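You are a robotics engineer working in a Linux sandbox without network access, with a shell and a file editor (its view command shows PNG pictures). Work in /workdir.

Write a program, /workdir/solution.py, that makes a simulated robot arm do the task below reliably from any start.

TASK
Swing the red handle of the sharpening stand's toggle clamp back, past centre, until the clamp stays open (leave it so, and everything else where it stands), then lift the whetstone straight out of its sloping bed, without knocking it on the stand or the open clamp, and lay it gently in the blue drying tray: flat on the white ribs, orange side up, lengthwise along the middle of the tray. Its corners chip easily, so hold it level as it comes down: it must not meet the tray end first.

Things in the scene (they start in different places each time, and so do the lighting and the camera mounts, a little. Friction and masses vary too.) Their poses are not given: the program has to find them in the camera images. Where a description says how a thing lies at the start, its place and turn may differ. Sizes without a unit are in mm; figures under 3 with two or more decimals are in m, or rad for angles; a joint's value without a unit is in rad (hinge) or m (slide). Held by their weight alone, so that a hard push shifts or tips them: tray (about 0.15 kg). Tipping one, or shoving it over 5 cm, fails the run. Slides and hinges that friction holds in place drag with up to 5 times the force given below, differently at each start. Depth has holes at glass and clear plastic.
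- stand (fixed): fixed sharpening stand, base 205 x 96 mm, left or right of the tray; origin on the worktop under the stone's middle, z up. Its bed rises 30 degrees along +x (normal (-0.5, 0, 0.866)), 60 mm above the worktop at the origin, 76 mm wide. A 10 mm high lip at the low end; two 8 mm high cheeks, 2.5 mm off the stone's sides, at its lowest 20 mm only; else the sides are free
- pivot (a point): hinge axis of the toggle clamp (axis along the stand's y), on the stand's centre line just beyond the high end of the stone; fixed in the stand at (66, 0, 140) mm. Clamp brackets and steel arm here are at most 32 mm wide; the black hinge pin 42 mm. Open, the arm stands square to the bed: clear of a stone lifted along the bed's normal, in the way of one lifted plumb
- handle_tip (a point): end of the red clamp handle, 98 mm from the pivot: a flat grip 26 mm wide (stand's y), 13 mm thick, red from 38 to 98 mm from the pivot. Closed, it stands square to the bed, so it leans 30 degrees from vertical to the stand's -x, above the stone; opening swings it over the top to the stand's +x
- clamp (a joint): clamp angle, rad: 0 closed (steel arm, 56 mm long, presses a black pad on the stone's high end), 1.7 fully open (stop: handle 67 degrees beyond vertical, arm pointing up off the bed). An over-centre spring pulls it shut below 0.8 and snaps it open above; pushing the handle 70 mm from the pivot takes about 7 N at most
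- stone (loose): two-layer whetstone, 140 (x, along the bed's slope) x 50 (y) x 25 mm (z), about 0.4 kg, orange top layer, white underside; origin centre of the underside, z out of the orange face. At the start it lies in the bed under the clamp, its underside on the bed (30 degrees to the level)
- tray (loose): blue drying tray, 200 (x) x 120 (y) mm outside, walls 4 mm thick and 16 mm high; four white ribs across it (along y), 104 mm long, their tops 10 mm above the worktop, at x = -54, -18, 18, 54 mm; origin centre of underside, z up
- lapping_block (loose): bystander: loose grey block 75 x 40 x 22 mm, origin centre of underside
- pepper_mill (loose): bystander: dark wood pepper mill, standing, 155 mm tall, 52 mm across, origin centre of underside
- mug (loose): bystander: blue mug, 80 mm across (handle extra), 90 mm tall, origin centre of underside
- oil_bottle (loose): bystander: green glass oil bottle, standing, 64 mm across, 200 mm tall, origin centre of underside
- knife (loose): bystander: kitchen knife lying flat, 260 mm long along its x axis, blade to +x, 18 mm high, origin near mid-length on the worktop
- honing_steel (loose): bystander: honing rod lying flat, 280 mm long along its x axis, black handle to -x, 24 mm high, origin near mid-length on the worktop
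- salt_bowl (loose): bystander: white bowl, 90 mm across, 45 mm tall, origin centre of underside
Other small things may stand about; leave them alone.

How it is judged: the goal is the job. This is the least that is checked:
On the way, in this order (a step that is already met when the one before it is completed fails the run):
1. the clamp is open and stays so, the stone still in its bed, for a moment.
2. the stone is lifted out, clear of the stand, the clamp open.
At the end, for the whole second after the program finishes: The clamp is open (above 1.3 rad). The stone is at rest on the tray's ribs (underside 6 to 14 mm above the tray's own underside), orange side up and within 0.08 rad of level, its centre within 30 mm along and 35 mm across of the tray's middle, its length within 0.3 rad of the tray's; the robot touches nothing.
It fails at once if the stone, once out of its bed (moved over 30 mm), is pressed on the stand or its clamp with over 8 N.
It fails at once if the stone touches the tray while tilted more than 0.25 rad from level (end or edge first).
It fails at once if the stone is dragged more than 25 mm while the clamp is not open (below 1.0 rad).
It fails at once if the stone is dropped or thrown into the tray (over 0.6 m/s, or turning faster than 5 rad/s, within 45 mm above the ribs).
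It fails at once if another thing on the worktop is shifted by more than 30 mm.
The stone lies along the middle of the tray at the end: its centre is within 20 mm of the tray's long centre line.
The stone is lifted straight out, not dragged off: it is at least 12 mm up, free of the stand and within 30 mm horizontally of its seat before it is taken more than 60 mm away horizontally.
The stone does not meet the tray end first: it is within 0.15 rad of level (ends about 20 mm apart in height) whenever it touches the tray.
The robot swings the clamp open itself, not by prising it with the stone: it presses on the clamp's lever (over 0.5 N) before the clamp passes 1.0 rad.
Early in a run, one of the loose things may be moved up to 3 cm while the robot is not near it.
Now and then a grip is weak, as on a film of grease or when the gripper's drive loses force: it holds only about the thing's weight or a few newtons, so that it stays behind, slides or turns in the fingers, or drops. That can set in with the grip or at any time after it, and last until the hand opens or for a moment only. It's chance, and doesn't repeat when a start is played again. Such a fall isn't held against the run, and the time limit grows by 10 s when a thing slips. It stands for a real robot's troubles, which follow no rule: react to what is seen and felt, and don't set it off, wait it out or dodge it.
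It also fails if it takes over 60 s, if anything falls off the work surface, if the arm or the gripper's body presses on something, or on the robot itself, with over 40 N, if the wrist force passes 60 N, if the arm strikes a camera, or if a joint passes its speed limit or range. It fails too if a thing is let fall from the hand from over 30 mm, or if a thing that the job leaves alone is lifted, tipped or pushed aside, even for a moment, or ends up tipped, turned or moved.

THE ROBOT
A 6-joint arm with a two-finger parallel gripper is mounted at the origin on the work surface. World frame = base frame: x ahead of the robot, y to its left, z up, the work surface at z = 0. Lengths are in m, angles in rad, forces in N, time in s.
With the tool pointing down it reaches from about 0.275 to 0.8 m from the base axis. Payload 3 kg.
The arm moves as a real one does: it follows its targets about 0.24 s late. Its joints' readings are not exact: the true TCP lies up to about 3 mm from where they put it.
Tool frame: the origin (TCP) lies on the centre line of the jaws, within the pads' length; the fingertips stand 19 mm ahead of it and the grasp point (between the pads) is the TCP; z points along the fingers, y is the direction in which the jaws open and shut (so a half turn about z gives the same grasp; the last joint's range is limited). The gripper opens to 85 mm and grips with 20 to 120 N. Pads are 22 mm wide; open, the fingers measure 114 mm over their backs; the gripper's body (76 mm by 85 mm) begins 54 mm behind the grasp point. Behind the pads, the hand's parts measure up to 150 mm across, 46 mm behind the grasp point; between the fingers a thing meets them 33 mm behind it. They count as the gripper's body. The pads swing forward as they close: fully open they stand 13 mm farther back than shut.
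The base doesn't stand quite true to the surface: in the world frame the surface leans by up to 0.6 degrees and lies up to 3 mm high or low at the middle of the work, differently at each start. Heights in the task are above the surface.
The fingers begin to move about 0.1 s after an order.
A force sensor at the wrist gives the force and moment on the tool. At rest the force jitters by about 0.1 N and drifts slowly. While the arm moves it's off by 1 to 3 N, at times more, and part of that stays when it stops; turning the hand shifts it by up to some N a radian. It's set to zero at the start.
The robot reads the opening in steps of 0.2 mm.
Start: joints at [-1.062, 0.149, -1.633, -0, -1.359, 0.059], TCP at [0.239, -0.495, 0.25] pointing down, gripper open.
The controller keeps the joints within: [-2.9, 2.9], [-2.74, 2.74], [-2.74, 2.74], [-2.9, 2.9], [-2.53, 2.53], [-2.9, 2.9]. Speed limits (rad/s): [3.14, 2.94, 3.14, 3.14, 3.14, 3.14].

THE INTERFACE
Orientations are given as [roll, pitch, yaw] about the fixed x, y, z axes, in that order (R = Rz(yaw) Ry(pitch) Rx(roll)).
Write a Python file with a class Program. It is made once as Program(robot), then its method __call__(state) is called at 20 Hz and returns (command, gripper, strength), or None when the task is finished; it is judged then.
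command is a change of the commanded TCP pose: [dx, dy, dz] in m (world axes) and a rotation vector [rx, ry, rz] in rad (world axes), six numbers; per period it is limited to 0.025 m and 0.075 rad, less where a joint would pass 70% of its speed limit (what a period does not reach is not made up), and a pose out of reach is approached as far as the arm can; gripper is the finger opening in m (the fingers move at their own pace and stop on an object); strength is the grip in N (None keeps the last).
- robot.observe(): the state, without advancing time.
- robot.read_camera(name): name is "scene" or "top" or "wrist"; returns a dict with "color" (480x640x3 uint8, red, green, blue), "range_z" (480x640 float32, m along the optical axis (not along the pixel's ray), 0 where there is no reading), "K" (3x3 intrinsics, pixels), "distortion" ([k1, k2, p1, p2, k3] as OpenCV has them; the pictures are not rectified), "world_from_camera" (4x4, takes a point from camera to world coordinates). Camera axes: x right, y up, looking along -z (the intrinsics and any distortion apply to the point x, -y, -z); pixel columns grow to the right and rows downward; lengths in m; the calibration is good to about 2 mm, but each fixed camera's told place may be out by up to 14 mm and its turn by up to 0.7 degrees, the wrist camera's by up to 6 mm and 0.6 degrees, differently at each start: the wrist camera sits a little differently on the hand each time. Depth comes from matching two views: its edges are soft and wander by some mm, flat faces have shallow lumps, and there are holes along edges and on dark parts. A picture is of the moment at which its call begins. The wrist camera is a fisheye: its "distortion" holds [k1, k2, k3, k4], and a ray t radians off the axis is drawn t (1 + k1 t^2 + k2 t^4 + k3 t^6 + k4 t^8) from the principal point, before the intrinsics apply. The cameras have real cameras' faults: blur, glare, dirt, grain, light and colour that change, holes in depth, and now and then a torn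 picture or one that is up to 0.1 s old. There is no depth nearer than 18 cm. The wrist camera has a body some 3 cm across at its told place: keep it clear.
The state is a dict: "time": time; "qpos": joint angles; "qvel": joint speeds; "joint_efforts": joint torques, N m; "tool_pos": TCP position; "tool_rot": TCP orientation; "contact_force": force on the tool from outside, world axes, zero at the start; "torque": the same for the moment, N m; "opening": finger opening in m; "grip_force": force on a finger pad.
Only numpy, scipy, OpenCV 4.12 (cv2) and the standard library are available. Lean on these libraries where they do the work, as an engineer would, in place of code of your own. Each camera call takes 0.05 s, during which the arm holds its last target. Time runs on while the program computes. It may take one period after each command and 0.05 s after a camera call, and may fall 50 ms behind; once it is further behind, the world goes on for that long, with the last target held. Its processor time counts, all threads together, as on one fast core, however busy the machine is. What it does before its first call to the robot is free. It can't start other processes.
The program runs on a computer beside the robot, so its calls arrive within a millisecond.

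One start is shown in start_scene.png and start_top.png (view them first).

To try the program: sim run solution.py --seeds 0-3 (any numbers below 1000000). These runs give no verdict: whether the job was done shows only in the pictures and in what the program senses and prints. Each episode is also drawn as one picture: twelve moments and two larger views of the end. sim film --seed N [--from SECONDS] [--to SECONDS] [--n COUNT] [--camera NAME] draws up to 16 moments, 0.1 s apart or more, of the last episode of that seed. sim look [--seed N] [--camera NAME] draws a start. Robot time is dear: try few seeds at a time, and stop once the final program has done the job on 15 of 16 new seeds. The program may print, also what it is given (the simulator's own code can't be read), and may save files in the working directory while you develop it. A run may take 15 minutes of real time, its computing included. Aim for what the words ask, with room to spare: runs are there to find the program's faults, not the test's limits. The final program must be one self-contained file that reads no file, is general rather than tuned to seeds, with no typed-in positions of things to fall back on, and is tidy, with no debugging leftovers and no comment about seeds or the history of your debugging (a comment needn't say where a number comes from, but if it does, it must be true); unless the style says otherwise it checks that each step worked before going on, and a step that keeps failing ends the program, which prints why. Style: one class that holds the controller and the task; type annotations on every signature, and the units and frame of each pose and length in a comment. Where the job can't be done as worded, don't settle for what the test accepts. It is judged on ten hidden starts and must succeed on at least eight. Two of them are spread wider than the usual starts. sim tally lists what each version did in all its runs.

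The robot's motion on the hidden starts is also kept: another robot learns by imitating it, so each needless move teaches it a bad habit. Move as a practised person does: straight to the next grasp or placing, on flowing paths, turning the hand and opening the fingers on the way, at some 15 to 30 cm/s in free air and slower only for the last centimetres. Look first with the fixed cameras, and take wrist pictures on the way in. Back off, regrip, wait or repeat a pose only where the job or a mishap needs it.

```bash
cd /workdir; ls -la; sim --help; nproc; python3 -V
```

View /workdir/start_scene.png

View /workdir/start_top.png

```text
total 704
drwxr-xr-x  3 agent agent   4096 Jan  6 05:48 .
drwxr-xr-x 23 root  root    4096 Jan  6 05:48 ..
drwxr-xr-x  2 agent agent   4096 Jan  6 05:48 pics
-rw-r--r--  1 agent agent 327466 Jan  1  1970 start_scene.png
-rw-r--r--  1 agent agent 379073 Jan  1  1970 start_top.png
usage: sim [-h] {run,look,film,tally} ...

positional arguments:
  {run,look,film,tally}

options:
  -h, --help            show this help message and exit
4
Python 3.13.15
```

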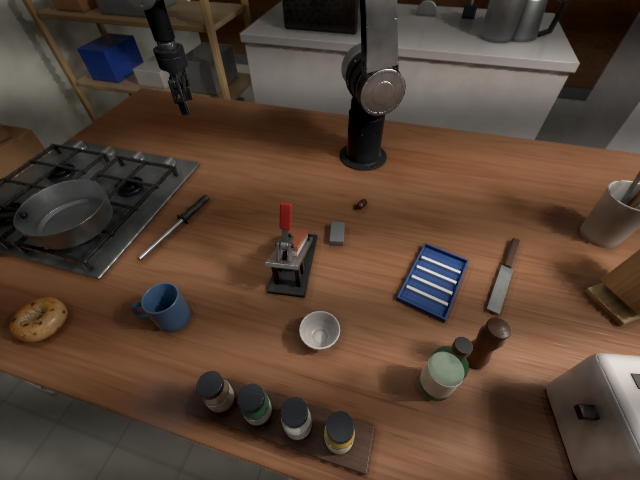

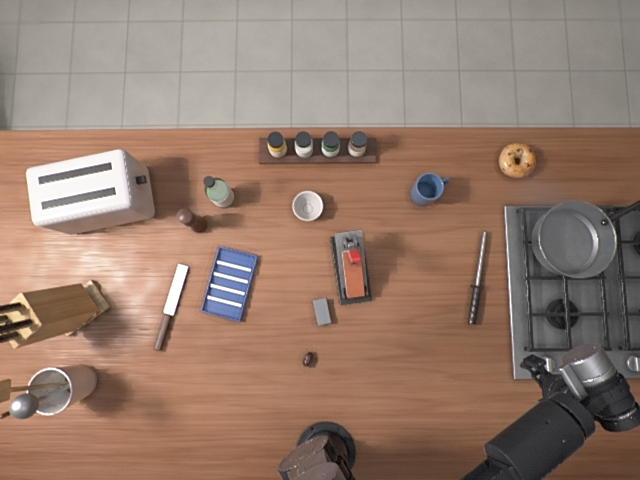

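```bash
cd /workdir; for c in run look film tally; do sim $c -h; done; ls pics; for s in 1 2 3 4 5 6; do sim look --seed $s --camera top; done; python3 -c "import matplotlib; print(matplotlib.__version__)"; pip list 2>/dev/null
```

```text
usage: sim run [-h] [--seeds SEEDS] [--film] program

positional arguments:
  program

options:
  -h, --help     show this help message and exit
  --seeds SEEDS
  --film
usage: sim look [-h] [--seed SEED] [--camera CAMERA]

options:
  -h, --help       show this help message and exit
  --seed SEED
  --camera CAMERA
usage: sim film [-h] [--seed SEED] [--from START] [--to STOP] [--n N]
                [--camera CAMERA]

options:
  -h, --help       show this help message and exit
  --seed SEED
  --from START
  --to STOP
  --n N
  --camera CAMERA
usage: sim tally [-h] [program]

positional arguments:
  program

options:
  -h, --help  show this help message and exit
picture: /workdir/pics/look_1.png
picture: /workdir/pics/look_2.png
picture: /workdir/pics/look_3.png
picture: /workdir/pics/look_4.png
picture: /workdir/pics/look_5.png
picture: /workdir/pics/look_6.png
Traceback (most recent call last):
  File "<string>", line 1, in <module>
    import matplotlib; print(matplotlib.__version__)
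    ^^^^^^^^^^^^^^^^^
ModuleNotFoundError: No module named 'matplotlib'
```

```bash
cd /workdir; python3 -c "
import cv2,numpy as np
ims=[cv2.imread(f'pics/look_{i}.png') for i in range(1,7)]
print(ims[0].shape)
cv2.imwrite('pics/m.png',np.vstack([np.hstack(ims[:3]),np.hstack(ims[3:])]))"; sim look --seed 1 --camera wrist
```

View /workdir/pics/m.png

View /workdir/pics/look_1.png

```text
(480, 640, 3)
picture: /workdir/pics/look_7.png
```

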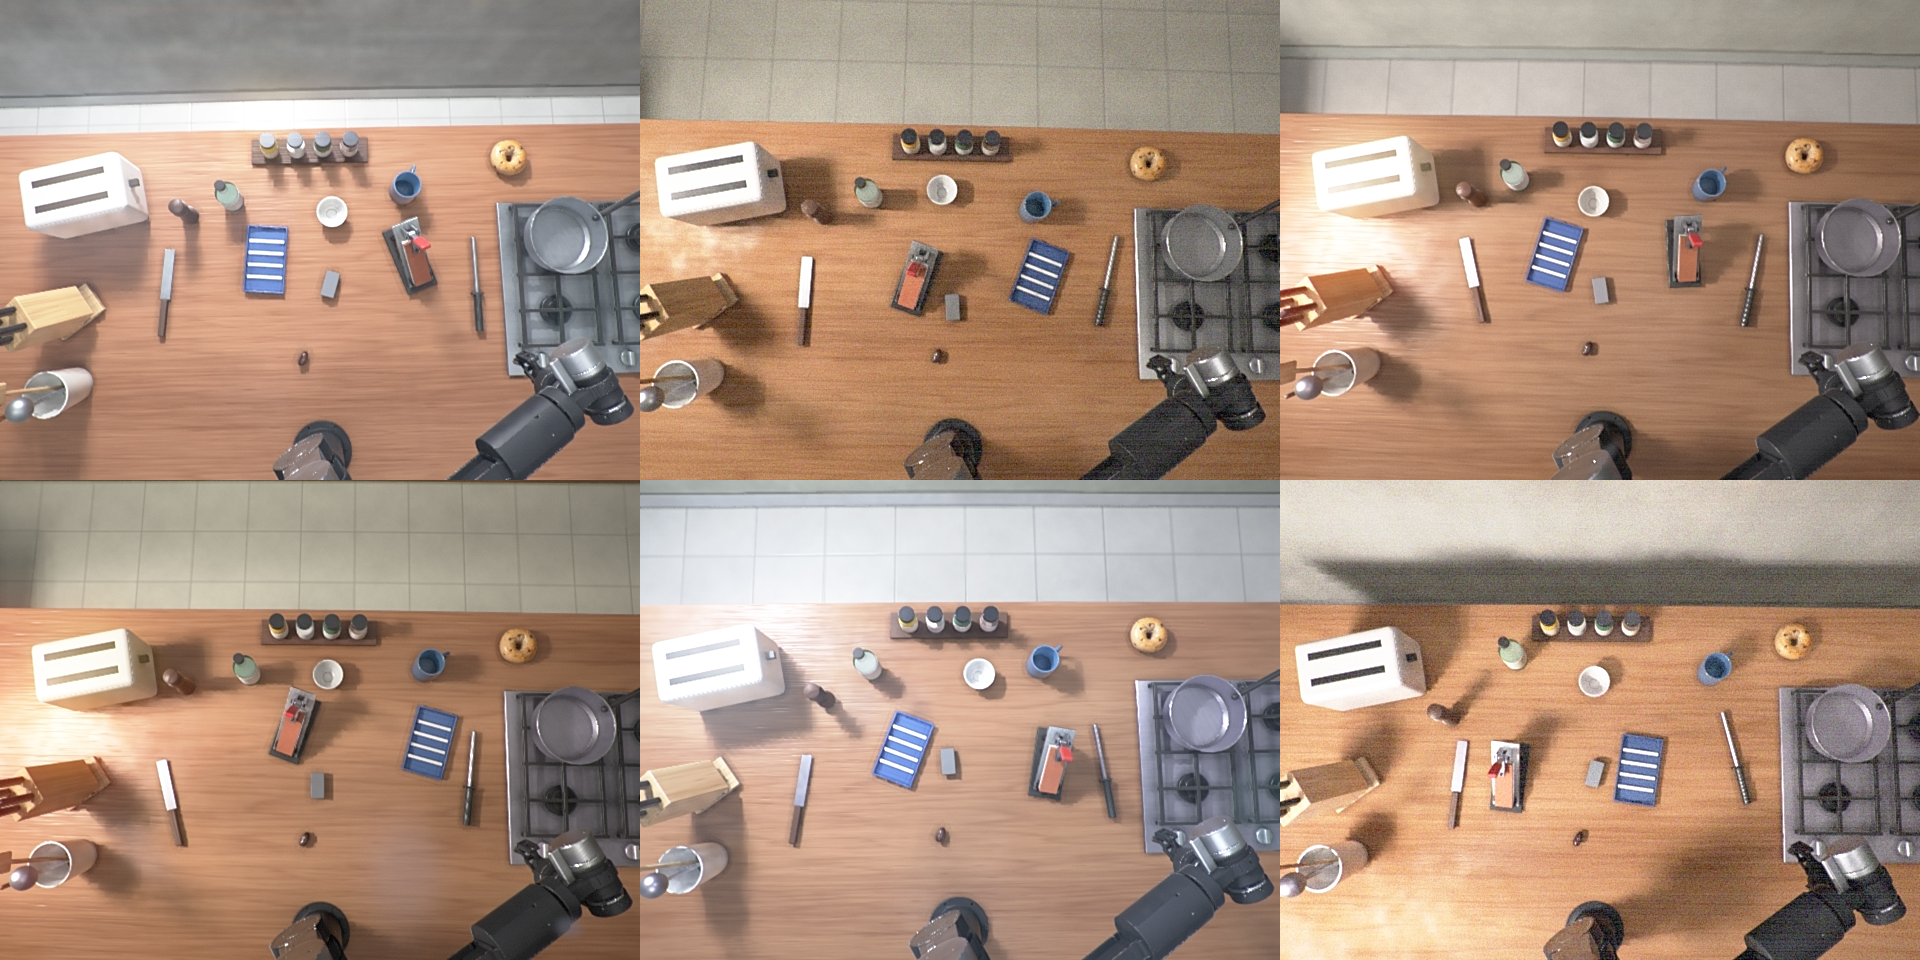

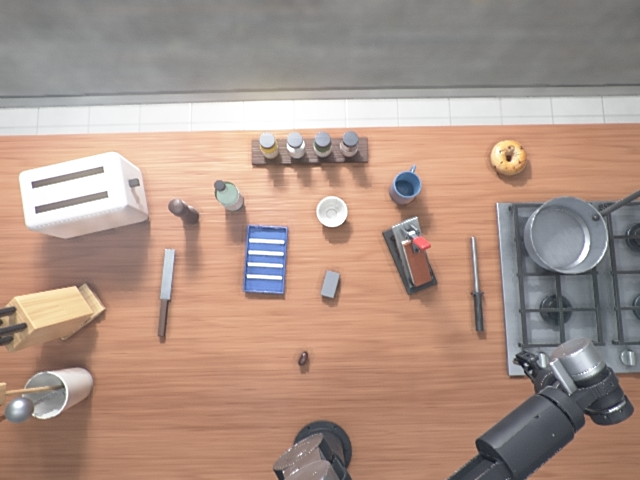

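```bash
cd /workdir; mkdir -p data; cat > grab.py <<'E'
import pickle, numpy as np, os, time
class Program:
    def __init__(s, robot):
        s.r=robot
    def __call__(s, st):
        d={n:s.r.read_camera(n) for n in ("top","scene","wrist")}
        d['state']=st
        i=len(os.listdir('data'))
        pickle.dump(d,open(f'data/start{i}.pkl','wb'))
        np.set_printoptions(precision=4,suppress=True)
        if i==0:
            print(st)
            for n in ("top","scene","wrist"): print(n,d[n]['K'],d[n]['distortion'],d[n]['world_from_camera'])
        return None
E
time sim run grab.py --seeds 0-5; ls data
```

View /workdir/pics/look_7.png

```text
seed 0: ran (1.45 s)
  peaks (forces smoothed over 0.04 s; joint_speed as a share of its limit): {'wrist_N': 0.03, 'joint_speed': 0.0}
seed 1: ran (1.45 s)
  peaks (forces smoothed over 0.04 s; joint_speed as a share of its limit): {'wrist_N': 0.02, 'joint_speed': 0.0}
seed 2: ran (1.45 s)
  peaks (forces smoothed over 0.04 s; joint_speed as a share of its limit): {'wrist_N': 0.03, 'joint_speed': 0.0}
seed 3: ran (1.45 s)
  peaks (forces smoothed over 0.04 s; joint_speed as a share of its limit): {'wrist_N': 0.01, 'joint_speed': 0.0}
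  printed:
    {'time': 0.0, 'qpos': array([-1.0621,  0.1496, -1.6335,  0.0001, -1.3595,  0.0589]), 'qvel': array([-0.0014,  0.0013,  0.0008,  0.0014, -0.0009, -0.0015]), 'joint_efforts': array([ -0.2396, -25.4468,  25.2995,  -0.7222,  -0.0188,  -0.0005]), 'tool_pos': array([ 0.2391, -0.4951,  0.2497]), 'tool_rot': array([-3.1416,  0.001 , -1.121 ]), 'contact_force': array([0., 0., 0.]), 'torque': array([-0.0071,  0.0011,  0.0054]), 'grip_force': 0.0, 'opening': 0.085306}
    top [[435.75   0.   321.75]
     [  0.   434.58 248.39]
     [  0.     0.     1.  ]] [-0.0518  0.0537  0.0002  0.0013 -0.0175] [[ 0.0237  0.9956 -0.091   0.4432]
     [-0.9997  0.023  -0.0085 -0.0075]
     [-0.0064  0.0912  0.9958  1.3118]
     [ 0.      0.      0.      1.    ]]
    scene [[332.1333   0.     319.5   ]
     [  0.     332.1333 239.5   ]
     [  0.       0.       1.    ]] [0.0016 0.     0.     0.     0.    ] [[-0.3575 -0.7302  0.5823  1.0287]
     [ 0.9339 -0.2733  0.2306  0.1675]
     [-0.0092  0.6262  0.7796  0.7424]
     [ 0.      0.      0.      1.    ]]
    wrist [[419.3   0.  319.5]
     [  0.  419.  239.5]
     [  0.    0.    1. ]] [-0.012  0.     0.     0.   ] [[-0.9004  0.4193  0.1156  0.2642]
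     [-0.435  -0.8682 -0.2386 -0.5571]
     [ 0.0003 -0.2652  0.9642  0.3735]
     [ 0.      0.      0.      1.    ]]
seed 4: ran (1.45 s)
  peaks (forces smoothed over 0.04 s; joint_speed as a share of its limit): {'wrist_N': 0.02, 'joint_speed': 0.0}
seed 5: ran (1.45 s)
  peaks (forces smoothed over 0.04 s; joint_speed as a share of its limit): {'wrist_N': 0.02, 'joint_speed': 0.0}
6 run
start0.pkl
start1.pkl
start2.pkl
start3.pkl
start4.pkl
start5.pkl

real	0m12.260s
user	0m0.027s
sys	0m0.020s
```

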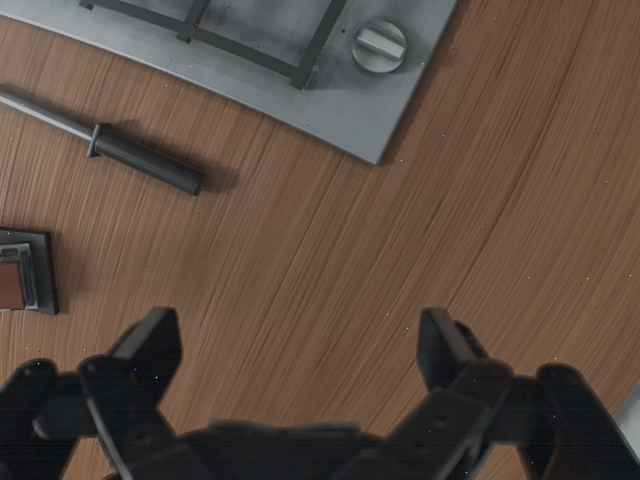

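```bash
cd /workdir; cat > lib.py <<'E'
import numpy as np, cv2, pickle
np.set_printoptions(precision=4,suppress=True,linewidth=160)
def rays(f):
    uv=np.stack(np.meshgrid(np.arange(640.),np.arange(480.)),-1).reshape(-1,1,2)
    K=np.array(f['K'],float);D=np.array(f['distortion'],float)
    n=cv2.fisheye.undistortPoints(uv,K,D) if len(D)==4 else cv2.undistortPoints(uv,K,D)
    n=n.reshape(480,640,2)
    return np.dstack([n[...,0],-n[...,1],-np.ones((480,640))])
def cloud(f):
    T=np.array(f['world_from_camera'])
    return (rays(f)*f['range_z'][...,None])@T[:3,:3].T+T[:3,3]
def hview(f,lo=-0.02,hi=0.24):
    P=cloud(f); im=cv2.applyColorMap(np.clip((P[...,2]-lo)/(hi-lo)*255,0,255).astype(np.uint8),cv2.COLORMAP_TURBO); im[f['range_z']==0]=0
    return im
E
python3 -c "
from lib import *
rows=[]
for i in (0,1,2):
    d=pickle.load(open(f'data/start{i}.pkl','rb'))
    r=[]
    for n,sl in(('top',np.s_[170:350,190:470]),('scene',np.s_[170:350,200:480])):
        f=d[n]
        r+=[f['color'][...,::-1][sl],hview(f)[sl]]
        P=cloud(f); m=(f['range_z']>0)&(abs(P[...,0]-.45)<.25)&(abs(P[...,1])<.4)&(abs(P[...,2])<.04)
        Q=P[m]
        for k in range(4):
            A=np.c_[Q[:,:2]-[.5,0],np.ones(len(Q))];c=np.linalg.lstsq(A,Q[:,2],rcond=None)[0];e=Q[:,2]-A@c;s=e.std();Q=Q[abs(e)<2.5*s]
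        print(n,c,s)
    rows.append(np.hstack(r))
cv2.imwrite('pics/m.png',cv2.resize(np.vstack(rows),None,fx=1.75,fy=1.75,interpolation=cv2.INTER_NEAREST))
"
```

View /workdir/pics/m.png

```text
top [ 0.0089 -0.004   0.005 ] 0.003568460403100318
scene [ 0.0144 -0.0006 -0.0072] 0.0023711468304166094
top [-0.0104  0.0117 -0.0056] 0.0035073707554230766
scene [-0.0045  0.006  -0.0075] 0.002246149388626785
top [0.0064 0.008  0.0067] 0.0034746438489210774
scene [ 0.0025  0.0173 -0.0083] 0.0022229247269178946
```

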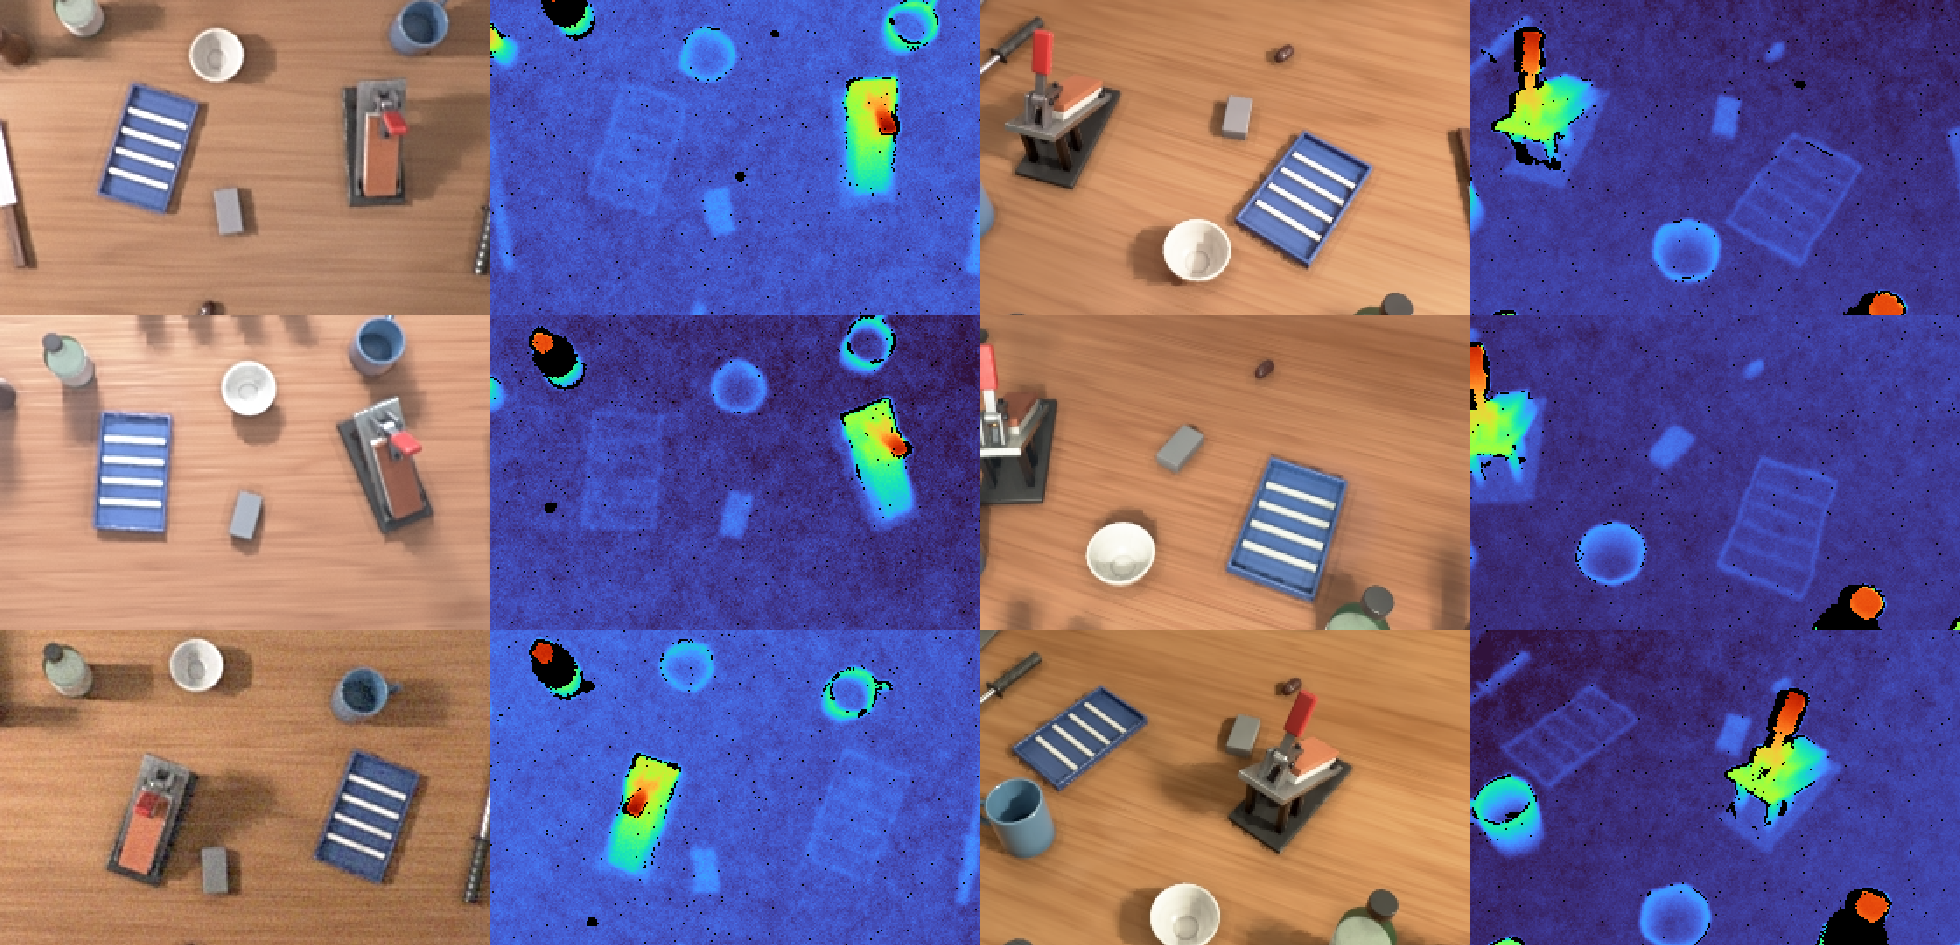

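```bash
cd /workdir; cat > coarse.py <<'E'
from lib import *
def coarse(f):
    P=cloud(f); ok=f['range_z']>0
    work=ok&(P[...,0]>.2)&(P[...,0]<.8)&(abs(P[...,1])<.5)
    Q=P[work&(abs(P[...,2])<.04)][::7]
    for k in range(4):
        A=np.c_[Q[:,:2],np.ones(len(Q))];c=np.linalg.lstsq(A,Q[:,2],rcond=None)[0];e=Q[:,2]-A@c;Q=Q[abs(e)<2.5*e.std()]
    P[...,2]-=P[...,:2]@c[:2]+c[2]
    hsv=cv2.cvtColor(cv2.GaussianBlur(f['color'],(3,3),0),cv2.COLOR_RGB2HSV).astype(int)
    red=work&((hsv[...,0]<6)|(hsv[...,0]>168))&(hsv[...,1]>100)&(P[...,2]>.15)&(P[...,2]<.25)
    h=np.median(P[red],0)
    m=work&(P[...,2]>.04)&(P[...,2]<.125)&(np.linalg.norm(P[...,:2]-h[:2],axis=-1)<.13)
    n,l=cv2.connectedComponents(m.astype(np.uint8)); m=l==np.argmax(np.bincount(l[m]))
    Q=P[m]; cen=Q.mean(0); u=np.linalg.svd(Q[:,:2]-cen[:2],full_matrices=False)[2][0]
    if np.cov((Q[:,:2]@u),Q[:,2])[0,1]<0:u=-u
    blue=work&(abs(hsv[...,0]-112)<14)&(hsv[...,1]>70)&(P[...,2]<.03)
    blue=cv2.morphologyEx(blue.astype(np.uint8),cv2.MORPH_CLOSE,np.ones((5,5)))
    n,l=cv2.connectedComponents(blue); m=l==np.argmax(np.bincount(l[l>0]))
    r=cv2.minAreaRect(P[m&ok][:,:2].astype(np.float32))
    return h,np.arctan2(u[1],u[0]),r,red.sum()
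if __name__=='__main__':
  for i in range(6):
    d=pickle.load(open(f'data/start{i}.pkl','rb')); print(coarse(d['top'])); print('   ',coarse(d['scene']))
E
python3 coarse.py
cat lib.py > ex.py; sed -n '2,/return h/p' coarse.py >> ex.py; cat >> ex.py <<'E'
from scipy.spatial.transform import Rotation as Ro, Slerp
import os,time
class Program:
    def __init__(s,r): s.r=r; s.g=s.run(); s.log=[]; s.pics=[]; s.grip=.085
    def __call__(s,st):
        s.st=st
        try: c=next(s.g)
        except StopIteration:
            pickle.dump((s.log,s.pics,s.co),open(f'data/ex_{s.co[0][1]*1000:.0f}.pkl','wb')); return None
        s.log.append((st,s.p.copy(),s.R.as_rotvec())); return c,s.grip,40
    def snap(s,n,tag):
        st=s.r.observe(); s.pics.append((tag,n,st,s.r.read_camera(n)))
    def go(s,p,R,T,tag):
        p0=s.p.copy(); sl=Slerp([0,1],Ro.concatenate([s.R,R])); t0=s.r.observe()['time'];k=0
        while 1:
            k+=1
            if k%6==0: s.snap('wrist',tag)
            t=(s.r.observe()['time']-t0+.05)/T; a=min(t,1); a=a*a*(3-2*a)
            q=p0+(p-p0)*a; Q=sl(a); c=np.r_[q-s.p,(Q*s.R.inv()).as_rotvec()]; s.p=q;s.R=Q
            yield c
            if (t-1)*T>.6: break
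        for n in('wrist','scene','top'): s.snap(n,tag+'_end')
    def run(s):
        s.p=np.array(s.st['tool_pos']); s.R=Ro.from_euler('xyz',s.st['tool_rot'])
        s.snap('top','start'); s.snap('wrist','start'); s.co=h,yaw,r,_=coarse(s.pics[0][3])
        Z=Ro.from_euler('z',yaw); B=Z*Ro.from_euler('y',-np.pi/6); o=np.r_[h[:2],0]-Z.apply([.025,0,0])+[0,0,.06]
        G=B*Ro.from_euler('x',np.pi)
        s.grip=0
        yield from s.go(o+B.apply([.02,0,.14]),G,4.5,'in')
        s.grip=.085
        yield from s.go(o+B.apply([0,0,.11]),G,1,'pre')
        s.grip=.05
        yield from s.go(o+B.apply([-.03,0,.16]),G,1,'up')
        a=np.radians(r[2])+(np.pi/2 if r[1][0]<r[1][1] else 0); a=(a+np.pi/2)%np.pi-np.pi/2
        yield from s.go(np.r_[r[0],.12],Ro.from_euler('xyz',[np.pi,0,a]),2.5,'tray')
E
sim run ex.py --seeds 1-2; ls data
```

```text
(array([ 0.5724, -0.2346,  0.2009]), np.float64(0.09186124344221869), ((0.5415213108062744, 0.14515455067157745), (0.11460676789283752, 0.19497713446617126), 74.54618072509766), np.int64(114))
    (array([ 0.5761, -0.2256,  0.2002]), np.float64(0.023160830649064802), ((0.5406028032302856, 0.15616679191589355), (0.11905767023563385, 0.20214447379112244), 74.64308166503906), np.int64(222))
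(array([ 0.5658, -0.2476,  0.1981]), np.float64(0.40121566522584584), ((0.54977947473526, 0.17803911864757538), (0.11967293918132782, 0.1972758024930954), 86.44518280029297), np.int64(119))
    (array([ 0.5845, -0.2674,  0.2009]), np.float64(0.20053245912240328), ((0.5652690529823303, 0.1571839153766632), (0.11835603415966034, 0.20283928513526917), 85.8236312866211), np.int64(256))
(array([0.5184, 0.1074, 0.2017]), np.float64(-0.35822741866140106), ((0.5553528070449829, -0.26696041226387024), (0.115666463971138, 0.11065570265054703), 69.53053283691406), np.int64(104))
    (array([0.5054, 0.1148, 0.2014]), np.float64(-0.4240834651903227), ((0.4986220598220825, -0.24021756649017334), (0.12340477108955383, 0.19705592095851898), 69.94648742675781), np.int64(235))
(array([0.4386, 0.2523, 0.2046]), np.float64(-0.41048642457962825), ((0.42276033759117126, -0.08941327035427094), (0.1947380006313324, 0.11479585617780685), 9.890976905822754), np.int64(118))
    (array([0.4279, 0.2486, 0.2034]), np.float64(-0.5281847391971966), ((0.4046301245689392, -0.09317702054977417), (0.20927925407886505, 0.12047082185745239), 10.413946151733398), np.int64(263))
(array([0.6044, 0.0816, 0.21  ]), np.float64(-0.359661178368887), ((0.5442867875099182, -0.3163108229637146), (0.11602124571800232, 0.19583342969417572), 74.77301025390625), np.int64(86))
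    (array([0.6122, 0.0812, 0.2019]), np.float64(-0.361250547614145), ((0.5515523552894592, -0.31743040680885315), (0.12575489282608032, 0.2010331153869629), 74.9304428100586), np.int64(268))
(array([ 0.483 , -0.2755,  0.1997]), np.float64(-0.1527955857008065), ((0.5160433053970337, 0.1586933732032776), (0.12064539641141891, 0.2010558843612671), 68.46886444091797), np.int64(109))
    (array([ 0.498 , -0.2806,  0.2008]), np.float64(-0.21390689208464161), ((0.5175564885139465, 0.15099161863327026), (0.12088155746459961, 0.2053823322057724), 69.50830841064453), np.int64(208))
seed 1: stopped at 12.15 s: the program stopped with an error, or used up its computing time (12.15 s)
  peaks (forces smoothed over 0.04 s; joint_speed as a share of its limit): {'wrist_N': 0.78, 'joint_speed': 0.42}
  printed:
    Traceback (most recent call last):
      File "/workdir/ex.py", line 40, in __call__
        try: c=next(s.g)
               ~~~~^^^^^
    StopIteration
    
    During handling of the above exception, another exception occurred:
    
    Traceback (most recent call last):
      File "/workdir/ex.py", line 42, in __call__
        pickle.dump((s.log,s.pics,s.co),open(f'data/ex_{s.co[0][1]*1000:.0f}.pkl','wb')); return None
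        ~~~~~~~~~~~^^^^^^^^^^^^^^^^^^^^^^^^^^^^^^^^^^^^^^^^^^^^^^^^^^^^^^^^^^^^^^^^^^^^^
    OSError: [Errno 27] File too large
seed 2: stopped at 12.15 s: the program stopped with an error, or used up its computing time (12.15 s)
  peaks (forces smoothed over 0.04 s; joint_speed as a share of its limit): {'wrist_N': 0.58, 'joint_speed': 0.63}
  printed:
    Traceback (most recent call last):
      File "/workdir/ex.py", line 40, in __call__
        try: c=next(s.g)
               ~~~~^^^^^
    StopIteration
    
    During handling of the above exception, another exception occurred:
    
    Traceback (most recent call last):
      File "/workdir/ex.py", line 42, in __call__
        pickle.dump((s.log,s.pics,s.co),open(f'data/ex_{s.co[0][1]*1000:.0f}.pkl','wb')); return None
        ~~~~~~~~~~~^^^^^^^^^^^^^^^^^^^^^^^^^^^^^^^^^^^^^^^^^^^^^^^^^^^^^^^^^^^^^^^^^^^^^
    OSError: [Errno 27] File too large
seed 1 drawn, picture: /workdir/pics/film_8_1.png
seed 2 drawn, picture: /workdir/pics/film_8_2.png
2 run
ex_-248.pkl
ex_107.pkl
start0.pkl
start1.pkl
start2.pkl
start3.pkl
start4.pkl
start5.pkl
```

```bash
cd /workdir; ls -la data; rm data/ex_*; python3 - <<'E'
s=open('ex.py').read()
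s=s.replace("pickle.dump((s.log,s.pics,s.co),open(f'data/ex_{s.co[0][1]*1000:.0f}.pkl','wb')); return None",
"""d=f'data/ex_{s.co[0][1]*1000:.0f}'; os.makedirs(d,exist_ok=True); pickle.dump((s.log,s.co),open(d+'/log.pkl','wb'))
            for i,p in enumerate(s.pics): pickle.dump(p,open(f'{d}/p{i:02d}.pkl','wb'))
            return None""")
open('ex.py','w').write(s)
E
sim run ex.py --seeds 1-2; ls data
```

```text
total 168904
drwxr-xr-x 2 agent agent     4096 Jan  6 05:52 .
drwxr-xr-x 4 agent agent     4096 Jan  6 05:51 ..
-rw-r--r-- 1 agent agent 67108864 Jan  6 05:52 ex_-248.pkl
-rw-r--r-- 1 agent agent 67108864 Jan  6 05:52 ex_107.pkl
-rw-r--r-- 1 agent agent  6453373 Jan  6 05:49 start0.pkl
-rw-r--r-- 1 agent agent  6453373 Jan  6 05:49 start1.pkl
-rw-r--r-- 1 agent agent  6453373 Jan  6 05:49 start2.pkl
-rw-r--r-- 1 agent agent  6453373 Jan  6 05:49 start3.pkl
-rw-r--r-- 1 agent agent  6453373 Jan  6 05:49 start4.pkl
-rw-r--r-- 1 agent agent  6453373 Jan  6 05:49 start5.pkl
seed 1: ran (13.5 s, 0.05 s of it while the program computed)
  peaks (forces smoothed over 0.04 s; joint_speed as a share of its limit): {'wrist_N': 0.78, 'joint_speed': 0.42}
seed 2: ran (13.45 s)
  peaks (forces smoothed over 0.04 s; joint_speed as a share of its limit): {'wrist_N': 0.58, 'joint_speed': 0.63}
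seed 1 drawn, picture: /workdir/pics/film_10_1.png
seed 2 drawn, picture: /workdir/pics/film_10_2.png
2 run
ex_-248
ex_107
start0.pkl
start1.pkl
start2.pkl
start3.pkl
start4.pkl
start5.pkl
```

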